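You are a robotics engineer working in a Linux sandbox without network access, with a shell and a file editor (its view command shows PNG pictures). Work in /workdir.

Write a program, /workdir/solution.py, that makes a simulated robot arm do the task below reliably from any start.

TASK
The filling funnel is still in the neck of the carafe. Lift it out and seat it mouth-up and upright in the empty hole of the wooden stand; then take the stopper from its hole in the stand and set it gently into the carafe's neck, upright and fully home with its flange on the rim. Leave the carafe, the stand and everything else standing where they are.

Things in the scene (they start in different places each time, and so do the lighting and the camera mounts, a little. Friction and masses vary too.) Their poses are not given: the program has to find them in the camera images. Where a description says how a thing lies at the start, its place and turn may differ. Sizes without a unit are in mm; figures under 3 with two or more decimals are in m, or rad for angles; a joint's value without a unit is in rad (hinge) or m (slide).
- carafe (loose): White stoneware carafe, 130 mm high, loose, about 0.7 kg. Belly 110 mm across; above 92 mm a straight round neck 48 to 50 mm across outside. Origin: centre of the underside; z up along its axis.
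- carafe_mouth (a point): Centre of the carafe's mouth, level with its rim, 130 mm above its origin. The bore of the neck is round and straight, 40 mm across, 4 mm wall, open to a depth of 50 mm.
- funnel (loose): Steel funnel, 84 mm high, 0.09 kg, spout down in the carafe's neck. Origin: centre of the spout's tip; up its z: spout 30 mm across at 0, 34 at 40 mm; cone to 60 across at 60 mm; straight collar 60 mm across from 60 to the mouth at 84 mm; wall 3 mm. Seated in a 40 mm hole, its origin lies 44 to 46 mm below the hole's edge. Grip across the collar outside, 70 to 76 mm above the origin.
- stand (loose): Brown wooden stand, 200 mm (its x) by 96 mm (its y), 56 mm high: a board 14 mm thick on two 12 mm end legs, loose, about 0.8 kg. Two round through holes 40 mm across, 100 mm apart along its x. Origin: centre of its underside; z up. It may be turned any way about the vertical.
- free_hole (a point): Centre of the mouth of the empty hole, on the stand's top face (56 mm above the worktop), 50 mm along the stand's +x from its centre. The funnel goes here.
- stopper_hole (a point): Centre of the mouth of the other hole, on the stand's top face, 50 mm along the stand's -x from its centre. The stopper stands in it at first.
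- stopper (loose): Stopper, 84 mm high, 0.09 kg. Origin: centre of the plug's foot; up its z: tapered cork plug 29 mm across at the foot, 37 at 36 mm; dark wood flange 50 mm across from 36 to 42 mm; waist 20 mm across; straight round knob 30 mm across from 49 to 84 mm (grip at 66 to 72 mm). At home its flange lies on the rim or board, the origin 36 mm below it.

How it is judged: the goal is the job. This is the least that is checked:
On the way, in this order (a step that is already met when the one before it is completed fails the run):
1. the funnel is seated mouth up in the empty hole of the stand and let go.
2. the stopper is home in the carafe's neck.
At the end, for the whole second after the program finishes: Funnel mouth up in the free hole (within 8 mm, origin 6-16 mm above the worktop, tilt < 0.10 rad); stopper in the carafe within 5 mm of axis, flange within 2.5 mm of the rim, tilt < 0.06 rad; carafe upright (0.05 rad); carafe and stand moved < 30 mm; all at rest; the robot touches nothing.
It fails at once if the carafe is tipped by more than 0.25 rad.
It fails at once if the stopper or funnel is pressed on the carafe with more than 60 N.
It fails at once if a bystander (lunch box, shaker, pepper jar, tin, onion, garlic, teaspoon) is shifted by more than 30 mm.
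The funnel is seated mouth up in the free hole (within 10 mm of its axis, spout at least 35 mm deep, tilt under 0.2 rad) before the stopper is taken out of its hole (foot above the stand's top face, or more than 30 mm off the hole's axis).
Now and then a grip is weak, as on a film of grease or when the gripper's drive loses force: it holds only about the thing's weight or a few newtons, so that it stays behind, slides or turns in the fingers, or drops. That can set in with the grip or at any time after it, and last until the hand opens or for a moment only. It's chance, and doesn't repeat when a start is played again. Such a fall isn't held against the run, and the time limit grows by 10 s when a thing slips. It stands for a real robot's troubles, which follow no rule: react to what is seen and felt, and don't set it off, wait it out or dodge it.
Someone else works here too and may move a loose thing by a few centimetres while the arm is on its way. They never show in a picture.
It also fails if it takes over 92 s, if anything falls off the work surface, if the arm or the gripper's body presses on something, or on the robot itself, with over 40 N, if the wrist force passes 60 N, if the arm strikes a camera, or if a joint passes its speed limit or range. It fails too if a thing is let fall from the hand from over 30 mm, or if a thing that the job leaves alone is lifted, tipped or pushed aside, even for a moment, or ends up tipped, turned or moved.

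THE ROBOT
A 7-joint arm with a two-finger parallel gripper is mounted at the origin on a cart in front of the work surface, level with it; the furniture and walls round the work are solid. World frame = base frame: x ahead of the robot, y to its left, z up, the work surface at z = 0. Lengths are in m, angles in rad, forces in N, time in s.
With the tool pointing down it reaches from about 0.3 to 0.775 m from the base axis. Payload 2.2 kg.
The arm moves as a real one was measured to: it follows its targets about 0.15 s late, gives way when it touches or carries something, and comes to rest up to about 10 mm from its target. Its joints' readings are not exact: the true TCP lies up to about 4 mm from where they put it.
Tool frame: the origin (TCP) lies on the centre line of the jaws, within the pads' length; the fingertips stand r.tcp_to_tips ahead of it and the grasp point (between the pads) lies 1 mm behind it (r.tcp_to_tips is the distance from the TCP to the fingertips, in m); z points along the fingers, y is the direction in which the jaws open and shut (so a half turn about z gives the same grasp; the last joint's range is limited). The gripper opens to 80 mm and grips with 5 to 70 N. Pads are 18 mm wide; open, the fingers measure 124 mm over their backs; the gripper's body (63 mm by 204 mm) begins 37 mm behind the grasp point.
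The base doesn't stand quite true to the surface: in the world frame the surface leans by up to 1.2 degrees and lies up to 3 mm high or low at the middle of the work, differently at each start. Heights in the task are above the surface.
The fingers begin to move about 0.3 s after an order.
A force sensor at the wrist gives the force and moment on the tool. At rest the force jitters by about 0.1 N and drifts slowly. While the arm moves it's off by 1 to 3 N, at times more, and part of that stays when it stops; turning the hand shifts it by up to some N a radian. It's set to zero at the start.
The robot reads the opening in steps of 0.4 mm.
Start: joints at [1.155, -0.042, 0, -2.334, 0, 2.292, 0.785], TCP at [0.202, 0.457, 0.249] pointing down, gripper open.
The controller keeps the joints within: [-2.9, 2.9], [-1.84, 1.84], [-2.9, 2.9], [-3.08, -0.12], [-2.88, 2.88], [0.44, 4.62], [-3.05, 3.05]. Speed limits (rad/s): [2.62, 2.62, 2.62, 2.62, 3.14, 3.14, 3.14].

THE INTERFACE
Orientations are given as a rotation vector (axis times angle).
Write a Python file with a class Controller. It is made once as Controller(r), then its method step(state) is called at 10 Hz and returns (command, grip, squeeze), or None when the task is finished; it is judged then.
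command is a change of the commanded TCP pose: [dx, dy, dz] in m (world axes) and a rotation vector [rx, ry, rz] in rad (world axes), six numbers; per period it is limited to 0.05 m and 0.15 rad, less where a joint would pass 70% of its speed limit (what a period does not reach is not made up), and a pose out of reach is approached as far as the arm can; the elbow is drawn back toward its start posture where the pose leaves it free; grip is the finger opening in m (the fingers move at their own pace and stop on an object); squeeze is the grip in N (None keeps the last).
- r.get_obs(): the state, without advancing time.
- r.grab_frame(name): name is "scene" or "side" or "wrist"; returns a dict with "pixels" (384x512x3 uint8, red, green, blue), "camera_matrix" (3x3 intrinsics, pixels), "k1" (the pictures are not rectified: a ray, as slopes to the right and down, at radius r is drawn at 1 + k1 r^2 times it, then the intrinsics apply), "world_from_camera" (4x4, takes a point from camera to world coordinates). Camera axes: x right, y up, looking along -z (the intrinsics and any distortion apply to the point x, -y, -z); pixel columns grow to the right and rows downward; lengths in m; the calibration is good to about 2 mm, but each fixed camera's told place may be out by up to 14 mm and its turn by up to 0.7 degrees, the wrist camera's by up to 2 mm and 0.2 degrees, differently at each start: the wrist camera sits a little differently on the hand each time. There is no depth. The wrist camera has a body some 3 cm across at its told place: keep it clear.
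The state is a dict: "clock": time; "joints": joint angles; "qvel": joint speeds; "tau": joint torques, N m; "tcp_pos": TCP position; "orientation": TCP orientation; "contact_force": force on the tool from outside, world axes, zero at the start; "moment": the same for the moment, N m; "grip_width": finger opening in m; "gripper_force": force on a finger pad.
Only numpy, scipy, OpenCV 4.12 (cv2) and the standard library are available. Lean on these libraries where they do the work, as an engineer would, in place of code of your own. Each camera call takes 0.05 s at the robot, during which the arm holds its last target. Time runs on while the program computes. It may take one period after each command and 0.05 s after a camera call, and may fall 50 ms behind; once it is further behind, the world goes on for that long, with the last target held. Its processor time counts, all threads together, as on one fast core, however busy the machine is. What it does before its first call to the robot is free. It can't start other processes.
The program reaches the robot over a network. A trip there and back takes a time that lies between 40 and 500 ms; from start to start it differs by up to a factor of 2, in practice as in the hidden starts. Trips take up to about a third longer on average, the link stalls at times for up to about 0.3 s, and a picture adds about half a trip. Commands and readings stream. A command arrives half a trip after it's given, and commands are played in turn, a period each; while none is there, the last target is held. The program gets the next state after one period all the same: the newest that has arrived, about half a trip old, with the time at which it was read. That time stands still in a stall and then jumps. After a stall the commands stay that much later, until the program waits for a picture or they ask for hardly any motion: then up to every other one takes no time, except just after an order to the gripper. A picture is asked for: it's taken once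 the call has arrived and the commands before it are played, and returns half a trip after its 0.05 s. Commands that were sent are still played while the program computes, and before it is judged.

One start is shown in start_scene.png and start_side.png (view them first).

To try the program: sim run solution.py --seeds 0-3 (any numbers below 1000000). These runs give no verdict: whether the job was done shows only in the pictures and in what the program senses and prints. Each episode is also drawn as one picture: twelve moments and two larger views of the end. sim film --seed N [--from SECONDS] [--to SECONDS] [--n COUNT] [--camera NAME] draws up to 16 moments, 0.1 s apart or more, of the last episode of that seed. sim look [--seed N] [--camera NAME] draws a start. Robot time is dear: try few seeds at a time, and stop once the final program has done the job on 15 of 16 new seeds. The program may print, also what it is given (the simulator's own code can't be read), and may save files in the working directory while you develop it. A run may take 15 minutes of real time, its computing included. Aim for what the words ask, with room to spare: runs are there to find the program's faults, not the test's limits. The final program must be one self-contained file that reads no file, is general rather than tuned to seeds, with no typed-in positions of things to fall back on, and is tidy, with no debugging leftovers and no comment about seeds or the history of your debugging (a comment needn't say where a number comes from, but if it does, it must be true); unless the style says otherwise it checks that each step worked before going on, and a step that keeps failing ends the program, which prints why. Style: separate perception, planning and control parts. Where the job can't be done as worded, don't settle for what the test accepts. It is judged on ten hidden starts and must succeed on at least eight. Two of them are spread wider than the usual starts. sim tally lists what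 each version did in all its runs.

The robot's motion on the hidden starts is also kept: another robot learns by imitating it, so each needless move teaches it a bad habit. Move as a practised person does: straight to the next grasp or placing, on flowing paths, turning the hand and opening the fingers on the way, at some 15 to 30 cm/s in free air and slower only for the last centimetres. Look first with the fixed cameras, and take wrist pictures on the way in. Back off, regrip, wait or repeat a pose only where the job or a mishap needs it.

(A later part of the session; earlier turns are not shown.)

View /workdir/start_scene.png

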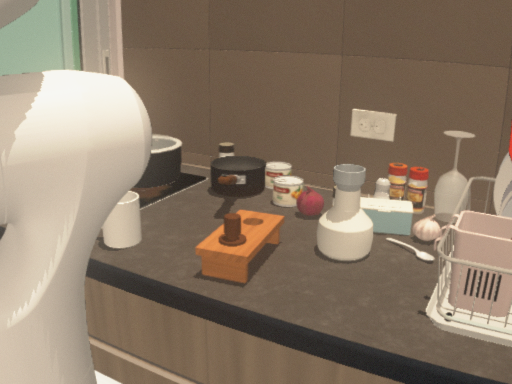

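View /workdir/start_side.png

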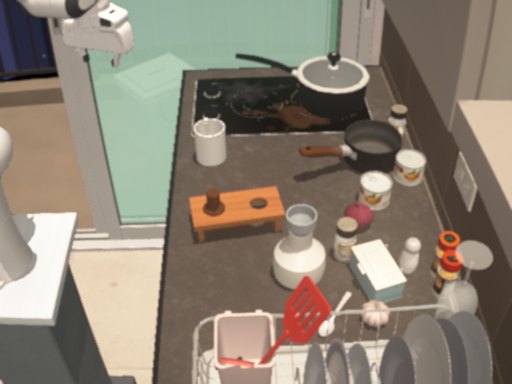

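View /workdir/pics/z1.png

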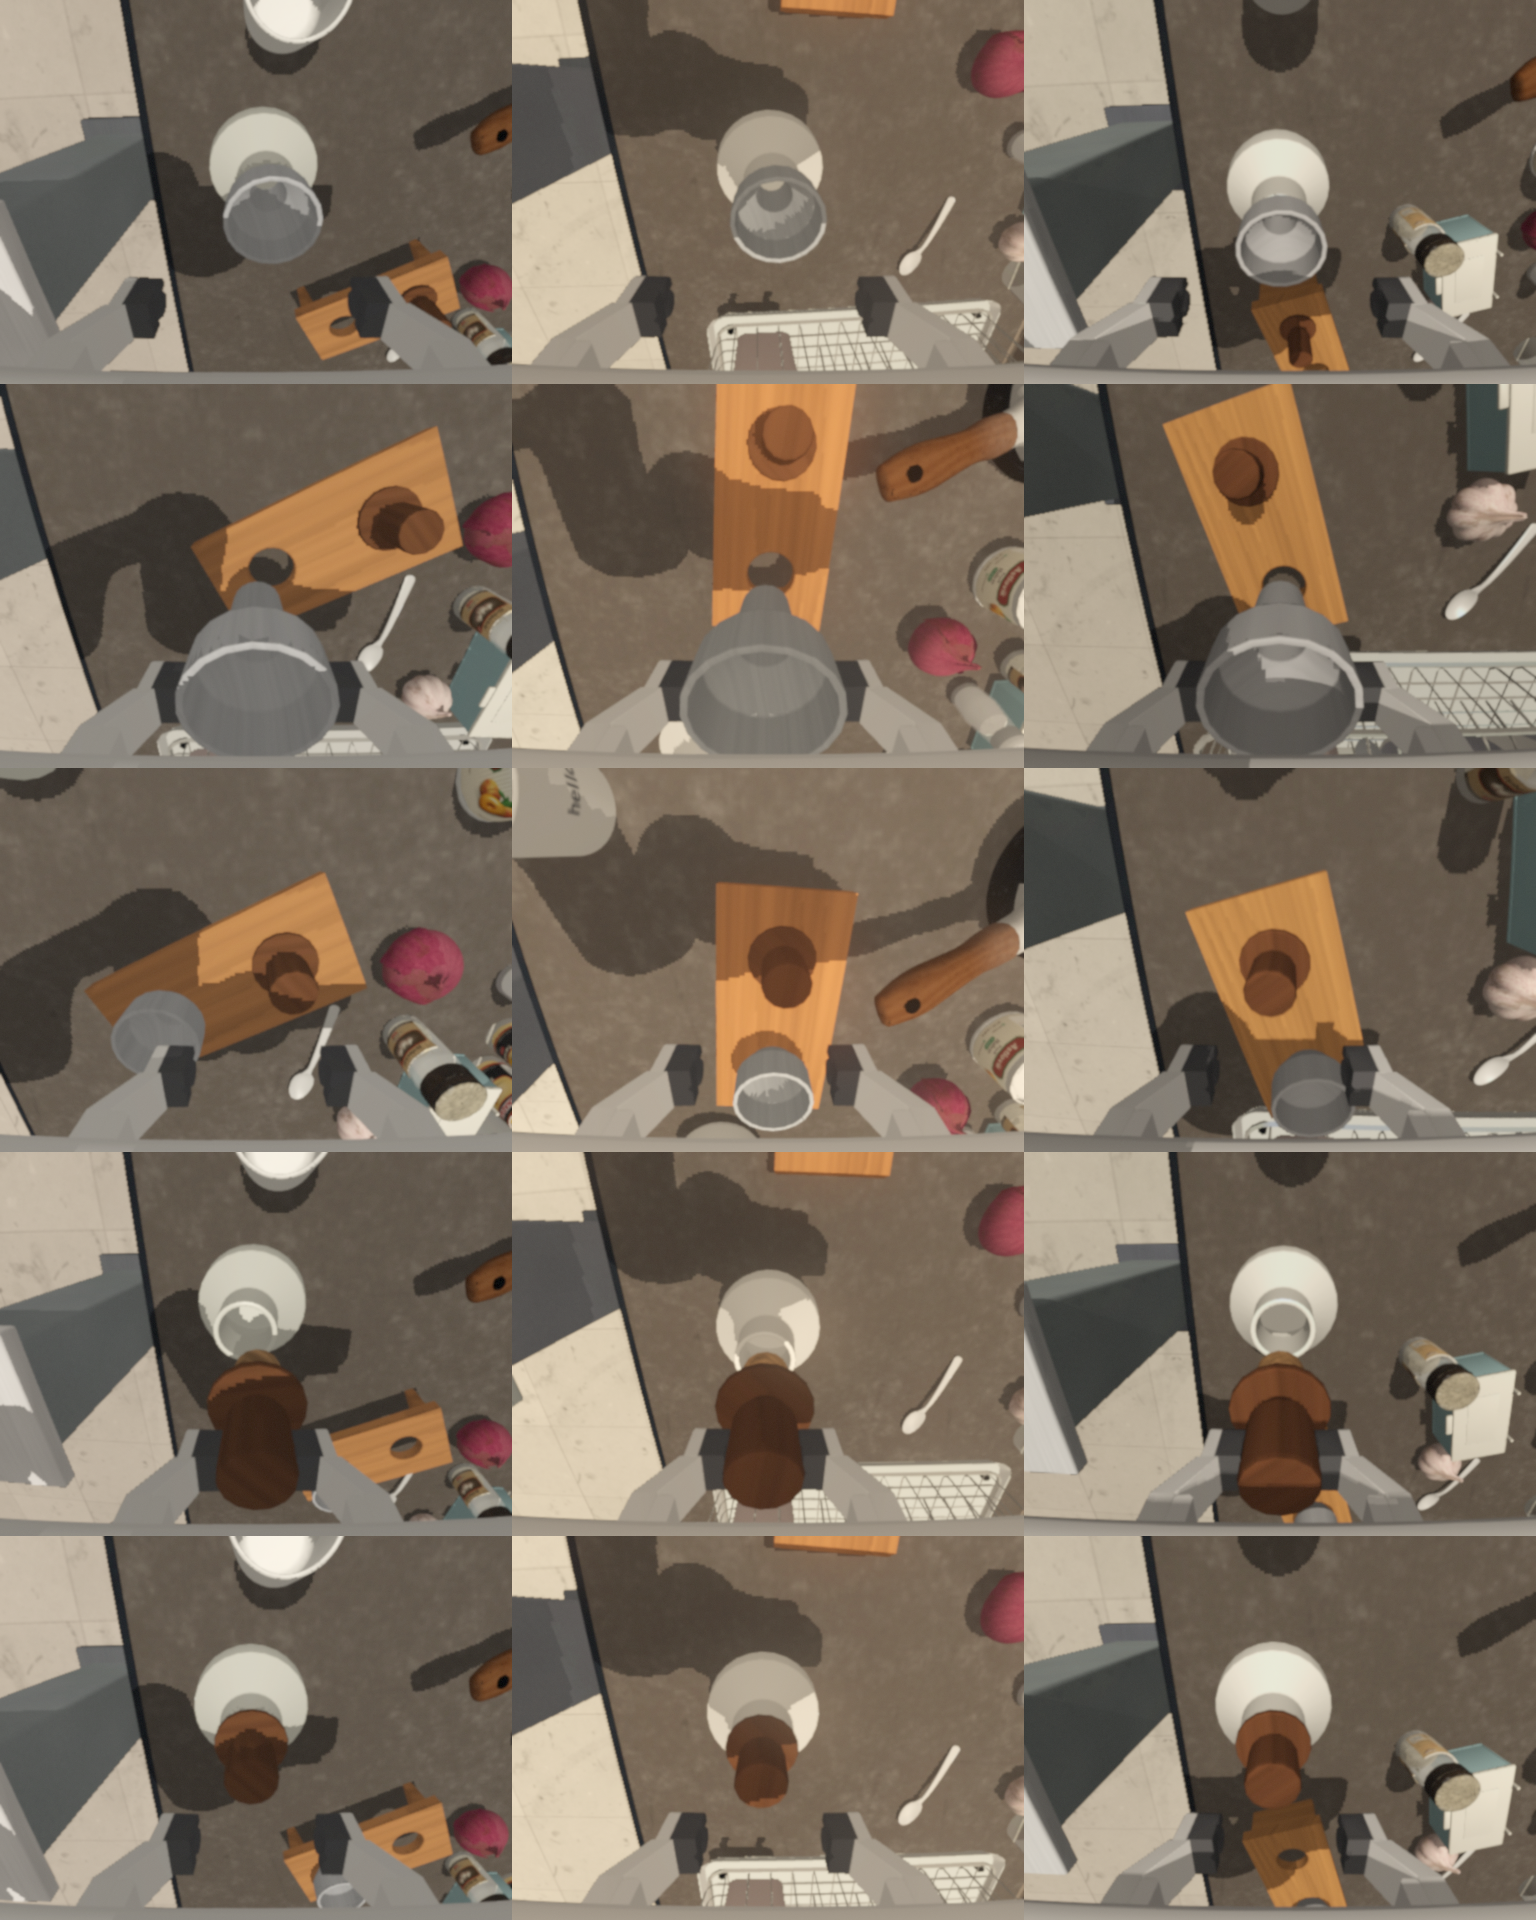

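```bash
cd /workdir; cat > dev/z.py <<'E'
from lib import *
ims=[]
for s in (0,1,2):
    d=pickle.load(open(f'data/seed_{s}.pkl','rb'));P=[Picture(f) for n,f,o in d['pics']]
    st=survey_stand(P[1:3]).pose
    p=P[5];hand=p.pose@inverse(d['mount']);scr=placed(hand_model(.054),hand)
    f=relocate(p,BARE_STAND,st,scr+[(FUNNEL,st@FUNNEL_IN_STAND),(STOPPER,st@STOPPER_IN_STAND)]);st=f.pose;print(f.support,st[:3,3]*1e3)
    a=draw(p,placed(STAND_WITH_STOPPER,st),scr+[(FUNNEL,st@FUNNEL_IN_STAND)],z=4)[400:1100,700:1340]
    p=P[6];hand=p.pose@inverse(d['mount']);f=locate_held(p,STOPPER,hand,.0295,pose((0,0,.068),(np.pi,0,0)))
    b=draw(p,[(STOPPER,hand@f.pose)],placed(hand_model(.0295),hand),z=5)[950:1850,960:1600]
    ims.append(np.vstack([a,b]))
cv2.imwrite('pics/z1.png',cv2.convertScaleAbs(np.hstack(ims),alpha=1.4))
E
python3 dev/z.py
```

View /workdir/pics/z1.png

```text
0.8674698795180723 [659.6  11.4   5. ]
0.9104477611940298 [625.6 220.7   2. ]
0.9642857142857143 [ 528.1 -104.7   -1. ]
```

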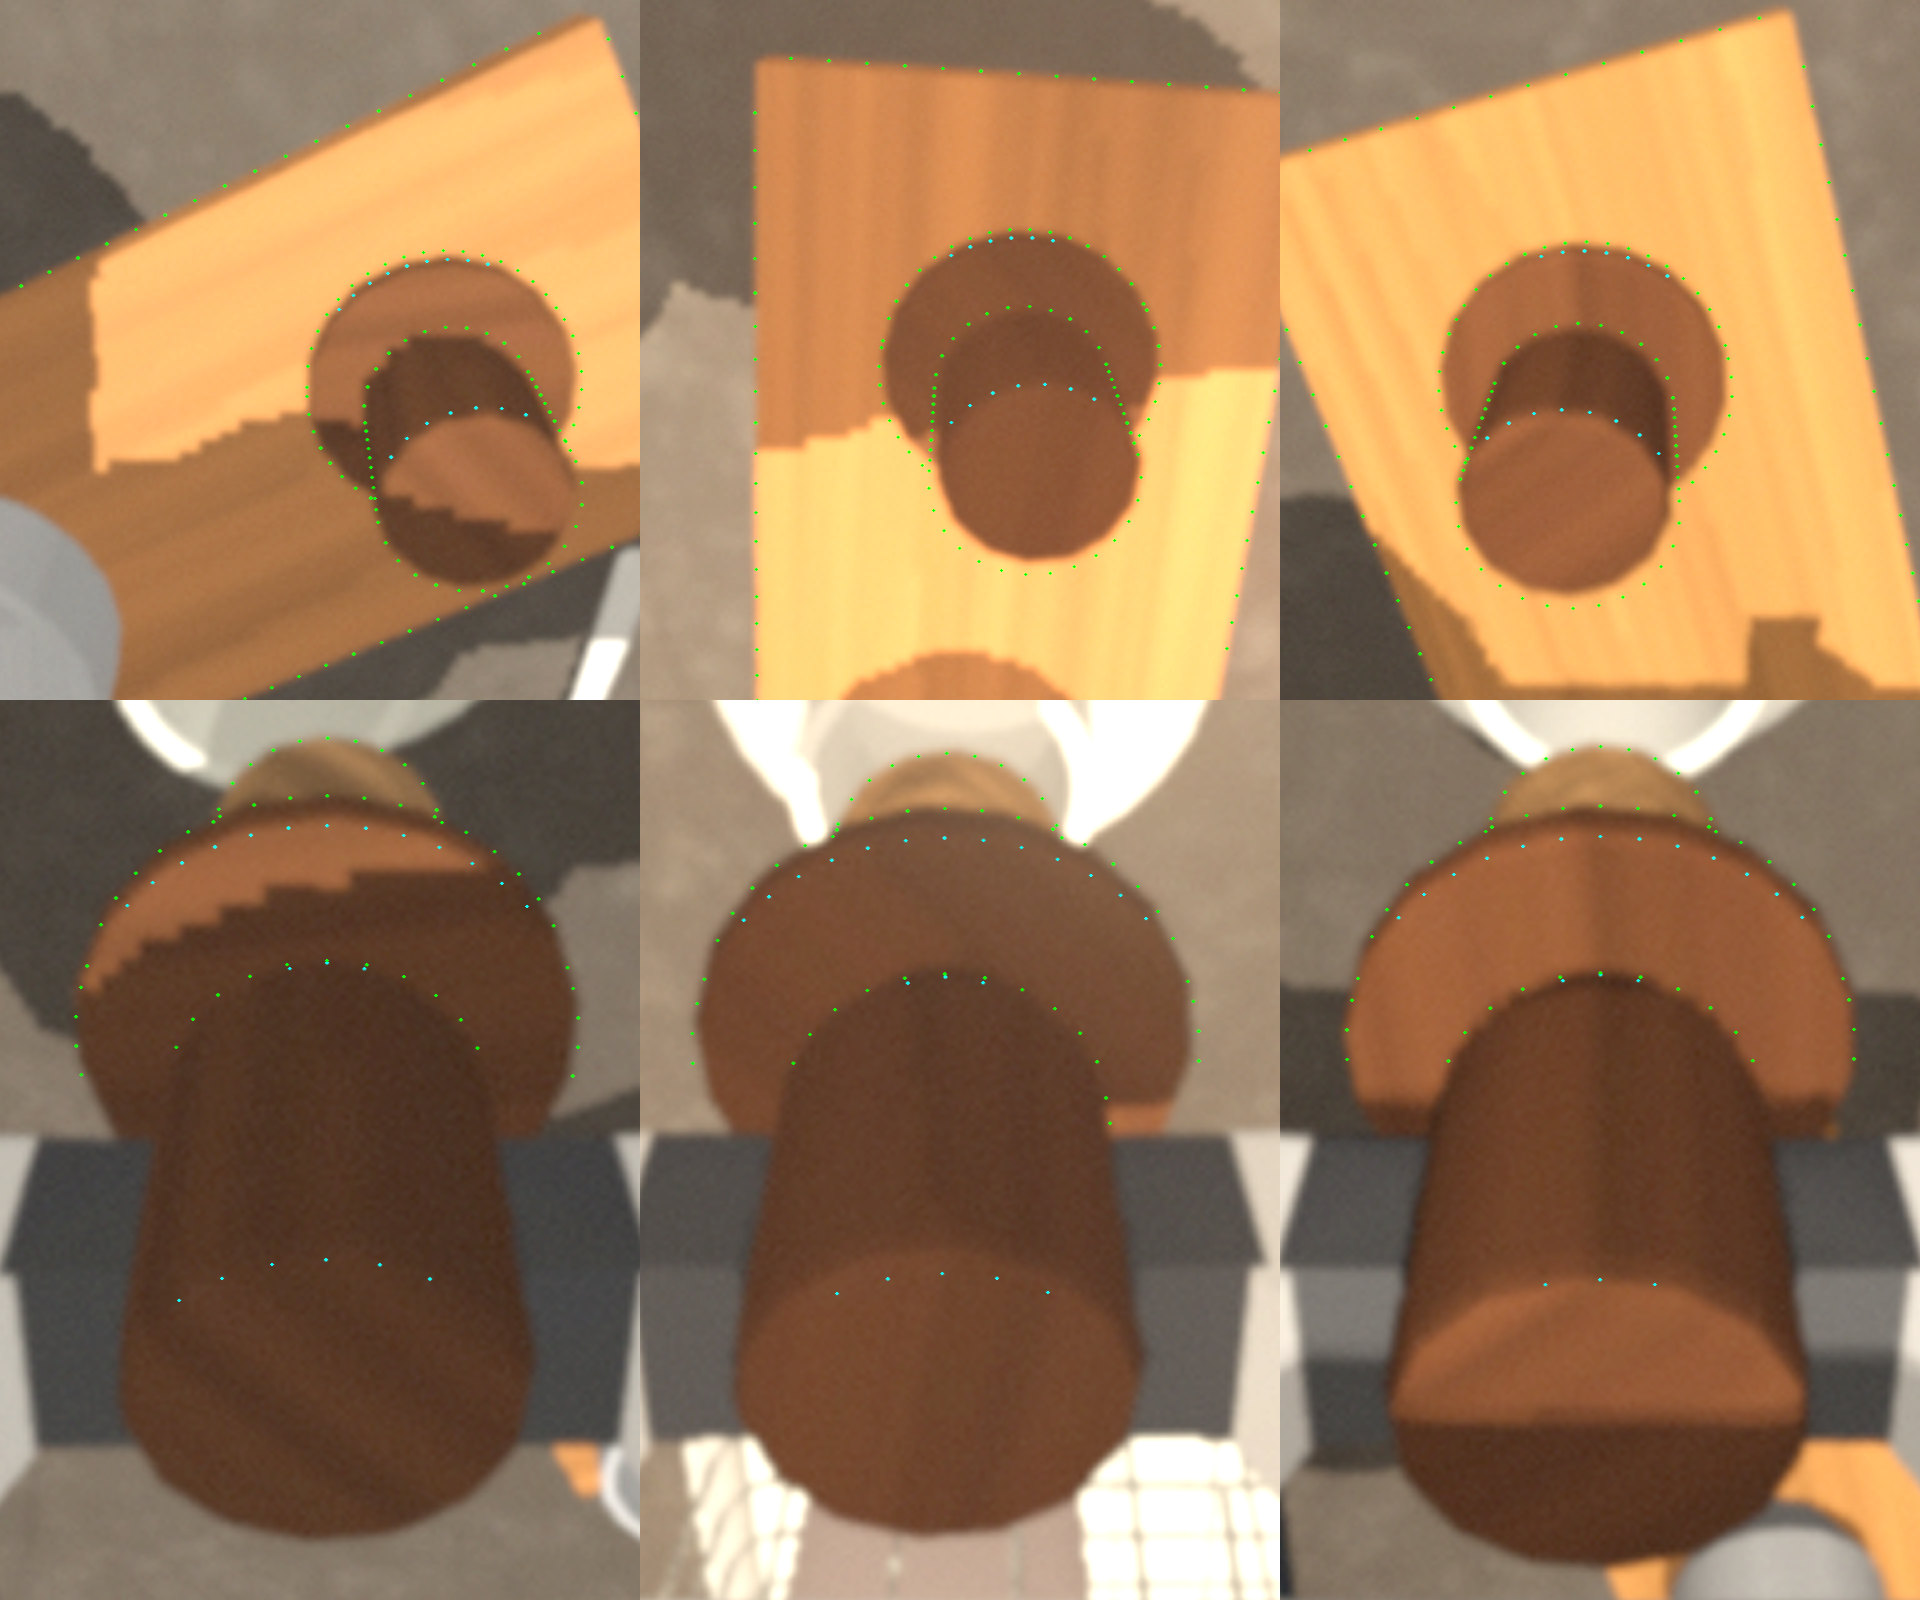

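```bash
cd /workdir; python3 - <<'E'
s=open('src/a_geom.py').read()
a=s.index('def hand_model'); b=s.index('def hidden')
s=s[:a]+'''def hand_model(opening):
    """What the fingers and the gripper's body hide from the wrist camera, in the tool frame."""
    blocks = [Block((-0.03, -0.104, -0.1), (0.021, 0.104, -0.042))]
    for side in (-1, 1):
        inner = opening / 2 + 0.7 * MM
        blocks.append(Block((-0.010, side * inner, -0.011), (0.010, side * (inner + 0.015), 0.009)))
        blocks.append(Block((-0.011, side * (inner + 0.003), -0.04), (0.011, side * (inner + 0.025), -0.01)))
    return [(block, pose()) for block in blocks]


'''+s[b:]
open('src/a_geom.py','w').write(s)
s=open('src/b_perc.py').read()
s=s.replace('''        slope = np.linalg.norm(change, axis=2)
''','''        light = colour ** 2  # the lens blurs light, not gamma-coded values
        slope = np.linalg.norm(light[:, 4:] - light[:, :-4], axis=2)
''').replace("clarity = np.maximum(ramp(contrast, 0.012, 0.04), ramp(here, 3.5, 12)) * (here >= before) * (here > after)",
"""clarity = np.maximum(ramp(contrast, 0.012, 0.04), ramp(np.linalg.norm(change[:, 1:-1], axis=2), 3.5, 12))
        clarity *= (here >= before) & (here > after)""")
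open('src/b_perc.py','w').write(s)
E
cat > dev/z.py <<'E'
from lib import *
from scipy.optimize import minimize
D=[]
for s in (0,1,2):
    d=pickle.load(open(f'data/seed_{s}.pkl','rb'));P=[Picture(f) for n,f,o in d['pics']]
    st=survey_stand(P[1:3]).pose
    for k in (4,5):
        p=P[k];hand=p.pose@inverse(d['mount']);scr=placed(hand_model(.054),hand)+[(FUNNEL,st@FUNNEL_IN_STAND if k==5 else hand@pose((0,0,.071),(np.pi,0,0)))]
        f=relocate(p,BARE_STAND,st,scr+[(STOPPER,st@STOPPER_IN_STAND)]);st=f.pose;print(f.support,st[:3,3]*1e3,st[:2,2]*1e3)
        D.append((p,st@STOPPER_IN_STAND,scr+placed(BARE_STAND,st),np.array([.002,.002,0,0,0,0])))
    p=P[6];hand=p.pose@inverse(d['mount']);f=locate_held(p,STOPPER,hand,.0295,pose((0,0,.068),(np.pi,0,0)))
    D.append((p,hand@f.pose,placed(hand_model(.0295),hand),np.array([.003,.003,.003,.03,.03,0])))
def mk(x): return Lathe([(0,0),(x[4],0),(18.4,36),(x[0],36),(x[0],42),(10,42),(10,x[5]),(x[1],x[5]+1),(x[1],84-x[2]),(x[1]-x[3],84),(0,84)])
def cost(x):
    M=[(mk(x),pose())];c=[]
    for p,T,scr,sg in D:
        T=refine(p,M,T,sg,scr,spans=(4,3,2)).pose
        o=outline_of(p,placed(M,T),scr);g,cl=p.nearest_edges(*p.normals(o),3)
        c.append(np.average(np.minimum(g*g,2),weights=cl*o.weights))
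    return np.mean(c)
x0=np.array([24.7,14.7,2,1,14.4,48]);print(cost([25,15,.01,.01,14.5,48]))
r=minimize(cost,x0,method='Nelder-Mead',options=dict(maxfev=250,initial_simplex=np.vstack([x0,x0+np.diag([.4,-.4,1.5,-.7,-.4,1.5])])));print(r.x.round(2).tolist(),r.fun)
E
python3 dev/z.py
cat > dev/reg.py <<'E'
from lib import *
X=[];Y=[]
for s in sys.argv[1:]:
    L=pickle.load(open(f'data/seed_{s}.pkl','rb'))['log'][1:]
    t=np.array([l[0]['clock'] for l in L]);ref=np.array([l[1][:3,3] for l in L]);ris=np.array([l[5] for l in L])
    for i in range(8,len(L)):
        if np.ptp(ref[i-6:i-1,:2],axis=0).max()>.003 or t[i]-t[i-5]>.6: continue
        k=i-4;out=unit(ref[k]*[1,1,0]);tan=np.cross(UP,out)
        e=difference(pose(L[i][0]['tcp_pos'],L[i][0]['orientation']),nudge(L[k][1],L[k][2]))
        vz=np.diff(ref[i-7:i,2])*10
        X.append(np.r_[1,ris[k],vz[3],vz[1],vz[4]]);Y.append([e[:3]@out,e[3:]@tan,e[:3]@tan,e[3:]@out])
        print(s,'%.1f'%t[i],ris[k],vz*100,np.array(Y[-1])*1e3,L[k][2][:2]*1e3,L[k][2][3:5]*1e3)
X=np.array(X);Y=np.array(Y)*1e3;B=np.linalg.lstsq(X,Y,rcond=None)[0];print(B,np.std(Y,0),np.std(Y-X@B,0))
E
python3 dev/reg.py 0 2 | awk 'NR%2==0 || !/^[0-9] /'
```

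```text
0.7142857142857143 [659.2  12.1   4.9] [ 0.3 -2. ]
0.8767123287671232 [659.5  11.4   4.9] [ 1.7 -3.3]
0.9382716049382716 [625.2 221.1   1.9] [ 0.6 -0.1]
0.961038961038961 [625.5 220.2   1.9] [1.4 2. ]
0.9438202247191011 [ 527.7 -104.4   -2.1] [ 1.2 -2.3]
0.9841269841269841 [ 528.  -104.7   -1.7] [ 2.2 -6.2]
0.6426640236492501
[24.44, 14.99, 2.62, 1.9, 14.33, 51.6] 0.3656633606347389
0 3.7 -1.0 [-12.3 -10.5  -7.5  -5.4  -3.9  -2.8] [ -2.5   2.5  -0.6 -16.5] [1.5 0.4] [8.5 8.2]
0 3.9 -1.0 [-7.5 -5.4 -3.9 -2.8 -1.9 -0.9] [ -2.1   0.7  -0.6 -15.5] [2.2 1.1] [10.1  7.8]
0 4.1 -1.0 [-3.9 -2.8 -1.9 -0.9  0.   0. ] [ -1.3   0.6  -0.5 -14.1] [2.2 1.5] [13.3  5.8]
0 4.3 -1.0 [-1.9 -0.9  0.   0.   0.   0. ] [ -0.8   0.5  -0.3 -11.5] [2.  1.5] [14.5  5.3]
0 4.5 -1.0 [0. 0. 0. 0. 0. 0.] [-0.6  0.1  0.  -8.2] [2.  1.5] [14.5  5.3]
0 4.7 -1.0 [0.  0.  0.  0.  0.  2.8] [-0.7  0.4  0.4 -5. ] [2.  1.5] [14.5  5.3]
0 4.9 -1.0 [ 0.   0.   0.   2.8  8.3 12.3] [-0.7  0.5  0.4 -2.2] [2.  1.5] [14.5  5.3]
0 5.1 1.0 [ 0.   2.8  8.3 12.3 12.5 12.5] [0.  2.4 0.9 2.1] [2.  1.5] [14.5  5.3]
0 7.6 -1.0 [ -9.5 -12.5 -10.4  -6.1  -5.9  -5.9] [ -6.2   3.9   0.4 -16.8] [2.6 1.9] [16.3  4.3]
0 7.8 -1.0 [-10.4  -6.1  -5.9  -5.9  -5.9  -5.9] [ -4.6   2.5  -0.4 -15.8] [4.1 1.3] [15.7  1.8]
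0 8.1 -1.0 [-5.9 -5.9 -5.9 -5.9 -5.9 -5.6] [ -4.8   3.   -0.2 -13.2] [5.1 0.2] [15.9 -1.5]
0 8.2 -1.0 [-5.9 -5.9 -5.9 -5.6 -4.1 -2.9] [ -4.9   3.8   0.2 -11.4] [5.  0.2] [16.1 -2.6]
0 8.4 -1.0 [-5.9 -5.6 -4.1 -2.9 -2.  -0.9] [-4.7  2.9  0.6 -8.2] [4.8 0.2] [14.8 -3. ]
0 8.6 -1.0 [-4.1 -2.9 -2.  -0.9  0.   0. ] [-4.2  2.2 -0.3 -4.7] [ 4.9 -0.1] [13.  -3.5]
0 8.8 -1.0 [-2.  -0.9  0.   0.   0.   0. ] [-4.1  2.1 -0.   0.6] [ 4.8 -0.4] [10.5 -3.4]
0 9.1 -1.0 [0. 0. 0. 0. 0. 0.] [-4.1  2.2 -0.1  3.4] [ 4.8 -0.4] [10.5 -3.4]
0 9.2 -1.0 [0. 0. 0. 0. 0. 0.] [-4.1  2.3 -0.1  4.7] [ 4.8 -0.4] [10.5 -3.4]
0 9.4 -1.0 [0. 0. 0. 0. 0. 0.] [-4.   2.5 -0.2  5.2] [ 4.8 -0.4] [10.5 -3.4]
0 9.7 -1.0 [0.  0.  0.  0.  0.  2.9] [-3.2 -0.2  1.9  7.9] [ 4.8 -0.4] [10.5 -3.4]
0 9.8 -1.0 [ 0.   0.   0.   2.9  8.7 12.7] [-3.  -0.5  2.   8. ] [ 4.8 -0.4] [10.5 -3.4]
0 10.0 1.0 [ 0.   2.9  8.7 12.7 13.8 15.8] [-0.8 -1.5  1.8  8.8] [ 4.2 -0.9] [ 4.  -2.1]
0 11.6 -1.0 [-13.  -12.1  -8.7  -6.1  -4.3  -3.1] [-5.7 -0.5  3.  18.7] [-0.3 -2.4] [-21.9  28.4]
0 11.8 -1.0 [-8.7 -6.1 -4.3 -3.1 -2.1 -0.9] [-4.3 -1.1  3.2 17.3] [ 1.4 -2.6] [-21.9  25.2]
0 12.0 -1.0 [-4.3 -3.1 -2.1 -0.9  0.   0. ] [-4.2  0.3  3.2 15.6] [ 4.  -2.7] [-20.3  13.1]
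0 12.2 -1.0 [-2.1 -0.9  0.   0.   0.   0. ] [-3.1  1.5  3.  14.1] [ 4.3 -2.8] [-18.7   5.4]
0 12.4 -1.0 [0. 0. 0. 0. 0. 0.] [-2.6  1.7  2.7 12.4] [ 4.2 -3. ] [-16.9   3. ]
0 12.6 -1.0 [0. 0. 0. 0. 0. 0.] [-2.5  1.5  2.6 12.1] [ 4.2 -3. ] [-16.9   3. ]
0 12.8 -1.0 [0. 0. 0. 0. 0. 0.] [-2.5  1.2  2.6 11.7] [ 4.2 -3. ] [-16.9   3. ]
0 13.0 -1.0 [0.  0.  0.  0.  2.9 8.6] [-2.5  1.2  2.5 11.5] [ 4.2 -3. ] [-16.9   3. ]
0 13.2 0.3999999999999999 [ 0.   0.   2.9  8.6 12.6 12.7] [-2.2  0.6  2.5 11.1] [ 4.2 -3. ] [-16.9   3. ]
0 13.4 1.0 [ 2.9  8.6 12.6 12.7 12.7 12.7] [ 0.2  1.8  2.6 10.8] [ 4.2 -3. ] [-16.9   3. ]
0 13.6 1.0 [12.6 12.7 12.7 12.7 14.4 18.8] [ 1.8 -2.5  2.7 12. ] [ 4.2 -3. ] [-16.9   3. ]
0 15.9 -1.0 [ -9.9 -12.3 -10.4  -6.1  -5.7  -5.7] [-1.5  8.7  1.5 18.2] [ 4.2 -2. ] [ -7.6 -19. ]
0 16.1 -1.0 [-10.4  -6.1  -5.7  -5.7  -5.7  -5.7] [-0.4  7.   1.2 19.9] [ 3.2 -1.3] [ -7.9 -24.1]
0 16.3 -1.0 [-5.7 -5.7 -5.7 -5.7 -5.2 -3.8] [-1.   4.7  1.5 19.9] [ 2.5 -1. ] [-10.3 -21.2]
0 16.5 -1.0 [-5.7 -5.7 -5.2 -3.8 -2.7 -1.9] [-1.   5.1  1.4 20. ] [ 1.6 -0.9] [-13.1 -17.7]
0 16.7 -1.0 [-5.2 -3.8 -2.7 -1.9 -0.9  0. ] [-0.7  3.6  1.3 20. ] [ 1.4 -1. ] [-15.1 -14.4]
0 16.9 -1.0 [-2.7 -1.9 -0.9  0.   0.   0. ] [-0.7  2.5  1.1 19.4] [ 1.5 -0.9] [-16.1 -13. ]
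0 17.1 -1.0 [-0.9  0.   0.   0.   0.   0. ] [-0.6  1.9  1.1 18.4] [ 1.4 -0.9] [-16.3 -12.5]
0 17.3 -1.0 [0. 0. 0. 0. 0. 0.] [-0.6  1.9  1.  17.5] [ 1.4 -0.9] [-16.3 -12.5]
0 17.5 -1.0 [0. 0. 0. 0. 0. 0.] [-0.6  1.9  1.  16.5] [ 1.4 -0.9] [-16.3 -12.5]
0 17.7 -1.0 [0. 0. 0. 0. 0. 0.] [-0.5  1.5  0.9 15.7] [ 1.4 -0.9] [-16.3 -12.5]
0 17.9 -1.0 [0.  0.  0.  0.  2.7 8.1] [-0.3  0.4  0.8 15. ] [ 1.4 -0.9] [-16.3 -12.5]
0 18.1 0.3600839187236091 [ 0.   0.   2.7  8.1 12.1 12.9] [-0.2  0.2  0.9 14.4] [ 1.4 -0.9] [-16.3 -12.5]
0 18.3 1.0 [ 2.7  8.1 12.1 12.9 13.4  8.1] [ 2.2  0.4  0.6 11.8] [ 1.4 -0.9] [-16.3 -12.5]
2 3.9 -1.0 [-11.5 -11.6  -8.3  -5.9  -4.2  -3. ] [ -1.5   2.9   0.5 -12.8] [-0.4 -0.4] [10.2  7.7]
2 4.1 -1.0 [-8.3 -5.9 -4.2 -3.  -2.  -0.9] [ -0.1   3.2   0.3 -13.2] [-0.1 -0.3] [11.6  3.7]
2 4.3 -1.0 [-4.2 -3.  -2.  -0.9  0.   0. ] [ -0.2   1.9  -0.2 -11.8] [0.9 0.1] [12.4  1.6]
2 4.5 -1.0 [-2.  -0.9  0.   0.   0.   0. ] [ 0.5  1.7  0.1 -9.8] [ 0.7 -0.1] [13.1  0.8]
2 4.7 -1.0 [0. 0. 0. 0. 0. 0.] [ 0.6  1.4  0.3 -6.9] [ 0.7 -0.1] [13.1  0.8]
2 4.9 -1.0 [0. 0. 0. 0. 0. 3.] [ 0.4  1.9  0.7 -4.2] [ 0.7 -0.1] [13.1  0.8]
2 5.1 -1.0 [ 0.   0.   0.   3.   8.9 12.8] [ 0.3  2.4  0.6 -2. ] [ 0.7 -0.1] [13.1  0.8]
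2 5.3 1.0 [ 0.   3.   8.9 12.8 12.9 12.9] [0.7 4.1 1.3 2.9] [ 0.7 -0.1] [13.1  0.8]
2 7.8 -1.0 [-10.4 -12.3  -9.7  -5.9  -5.9  -5.9] [ -3.3   8.6  -1.3 -16.8] [ 1.6 -0.2] [15.6 -4.2]
2 8.0 -1.0 [-9.7 -5.9 -5.9 -5.9 -5.9 -5.9] [ -2.7   5.8   1.4 -15. ] [ 2.2 -0.2] [14.3 -6.5]
2 8.2 -1.0 [-5.9 -5.9 -5.9 -5.9 -5.9 -5.6] [ -3.    6.1   0.4 -13.8] [ 3.1 -0. ] [ 13.6 -10.2]
2 8.4 -1.0 [-5.9 -5.9 -5.9 -5.6 -4.1 -2.9] [ -3.5   6.6   0.5 -13.4] [ 2.8 -1. ] [ 13.2 -10.6]
2 8.6 -1.0 [-5.9 -5.6 -4.1 -2.9 -2.  -0.9] [ -3.9   5.2   0.7 -11.2] [ 2.7 -1.3] [ 12.4 -10.1]
2 8.8 -1.0 [-4.1 -2.9 -2.  -0.9  0.   0. ] [-3.8  2.7  1.  -7.3] [ 2.9 -1.4] [ 11.6 -10. ]
2 9.0 -1.0 [-2.  -0.9  0.   0.   0.   0. ] [-3.7  1.5  1.  -2. ] [ 3.3 -1.6] [10.5 -9.1]
2 9.2 -1.0 [0. 0. 0. 0. 0. 0.] [-3.7  1.7  0.9  1.5] [ 3.3 -1.6] [10.5 -9.1]
2 9.4 -1.0 [0. 0. 0. 0. 0. 0.] [-3.7  1.8  0.9  4.5] [ 3.3 -1.6] [10.5 -9.1]
2 9.6 -1.0 [0. 0. 0. 0. 0. 0.] [-3.6  2.   0.8  5.5] [ 3.3 -1.6] [10.5 -9.1]
2 9.8 -1.0 [0. 0. 0. 0. 0. 0.] [-2.8 -0.1  2.4  7.7] [ 3.3 -1.6] [10.5 -9.1]
2 10.0 -1.0 [0. 0. 0. 0. 3. 9.] [-2.6 -0.5  2.5  8.2] [ 3.3 -1.6] [10.5 -9.1]
2 10.2 0.3999999999999999 [ 0.   0.   3.   9.  12.9 14.3] [-2.6 -0.3  2.   6.7] [ 3.3 -1.6] [10.5 -9.1]
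2 12.0 -1.0 [ -9.9 -12.1 -12.   -9.8  -7.1  -5.1] [-3.   7.1  3.6 15.4] [-3.2 -2.9] [-16.9  -7.2]
2 12.2 -1.0 [-12.   -9.8  -7.1  -5.1  -3.7  -2.6] [-3.2  3.7  3.7 14.8] [-3.2 -3.5] [-17.9  -6.8]
2 12.4 -1.0 [-7.1 -5.1 -3.7 -2.6 -1.8 -0.9] [-3.2 -0.   3.6 13.8] [-0.9 -3.8] [-17.2  -5.9]
2 12.6 -1.0 [-3.7 -2.6 -1.8 -0.9  0.   0. ] [-3.1 -0.5  3.5 12.7] [ 1.1 -3.9] [-16.1  -4.1]
2 12.8 -1.0 [-1.8 -0.9  0.   0.   0.   0. ] [-2.4 -3.4  3.5 11.7] [ 1.6 -4. ] [-14.8  -1.1]
2 13.0 -1.0 [0. 0. 0. 0. 0. 0.] [-2.2 -6.2  3.4 10.6] [ 2.1 -3.9] [-13.5   0.9]
2 13.2 -1.0 [0. 0. 0. 0. 0. 0.] [-2.3 -6.1  3.4 10.1] [ 2.2 -3.9] [-12.9   1.7]
2 13.4 -1.0 [0. 0. 0. 0. 0. 0.] [-2.2 -6.2  3.3 10.1] [ 2.2 -3.9] [-12.9   1.7]
2 13.6 -1.0 [0.  0.  0.  0.  0.  2.9] [-2.2 -6.2  3.3 10.1] [ 2.2 -3.9] [-12.9   1.7]
2 13.8 -1.0 [ 0.   0.   0.   2.9  8.6 12.6] [-2.2 -6.2  3.3 10.1] [ 2.2 -3.9] [-12.9   1.7]
2 14.0 1.0 [ 0.   2.9  8.6 12.6 12.7 12.7] [-0.9  0.7  3.4 10.3] [ 2.2 -3.9] [-12.9   1.7]
2 14.2 1.0 [ 8.6 12.6 12.7 12.7 12.7 14.4] [ 2.7  0.1  3.7 11.6] [ 2.2 -3.9] [-12.9   1.7]
2 14.4 1.0 [12.7 12.7 12.7 14.4 18.9 17.3] [ 2.3 -0.   3.9 13. ] [ 2.2 -3.9] [-12.9   1.7]
2 16.5 -1.0 [-12.5 -11.4  -6.7  -5.8  -5.8  -5.8] [-1.1  6.7  2.2 19.8] [ 4.  -2.5] [-16.8  -7.9]
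2 16.7 -1.0 [-6.7 -5.8 -5.8 -5.8 -5.8 -5.4] [-0.2  4.7  1.4 18.1] [ 3.6 -1.1] [-15.8  -8.2]
2 16.8 -1.0 [-5.8 -5.8 -5.8 -5.4 -4.  -2.9] [-0.2  5.6  1.2 18.2] [ 2.7 -1.2] [-16.1 -10.3]
2 17.1 -1.0 [-5.8 -5.4 -4.  -2.9 -1.9 -0.9] [-0.5  5.4  1.2 17.5] [ 1.5 -1.2] [-16.2 -10.4]
2 17.3 -1.0 [-4.  -2.9 -1.9 -0.9  0.   0. ] [-0.2  4.2  0.7 16.6] [ 1.1 -1.2] [-15.8 -10.2]
2 17.5 -1.0 [-1.9 -0.9  0.   0.   0.   0. ] [-0.3  4.3  0.6 15.7] [ 1. -1.] [-15.5 -10.2]
2 17.7 -1.0 [0. 0. 0. 0. 0. 0.] [-0.3  4.2  0.5 14.5] [ 1. -1.] [-15.5 -10.2]
2 17.9 -1.0 [0. 0. 0. 0. 0. 0.] [-0.3  4.2  0.5 13.4] [ 1. -1.] [-15.5 -10.2]
2 18.1 -1.0 [0. 0. 0. 0. 0. 0.] [-0.3  4.2  0.4 12.3] [ 1. -1.] [-15.5 -10.2]
2 18.3 -1.0 [0. 0. 0. 0. 0. 0.] [-0.3  4.1  0.4 11.3] [ 1. -1.] [-15.5 -10.2]
2 18.5 -1.0 [0.  0.  0.  0.  0.  2.7] [ 0.3  1.4  0.5 10.6] [ 1. -1.] [-15.5 -10.2]
2 18.7 -1.0 [ 0.   0.   0.   2.7  8.1 12.1] [0.4 1.1 0.5 9.7] [ 1. -1.] [-15.5 -10.2]
2 18.9 1.0 [ 0.   2.7  8.1 12.1 12.9 13.4] [0.3 1.3 0.5 9. ] [ 1. -1.] [-15.5 -10.2]
2 19.0 1.0 [ 8.1 12.1 12.9 13.4  8.1  2.7] [0.7 2.7 0.3 7.7] [ 1. -1.] [-15.5 -10.2]
[[ -0.6   4.2   1.8   5. ]
 [  1.1   3.1   0.6  -1.3]
 [-14.  -24.4 -26.   -6.8]
 [ 20.9  -9.2   8.2  38.7]
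 [  4.4 -22.   16.5  27.7]] [ 1.9  2.9  1.3 11.3] [ 1.5  2.5  1.2 11. ]
```

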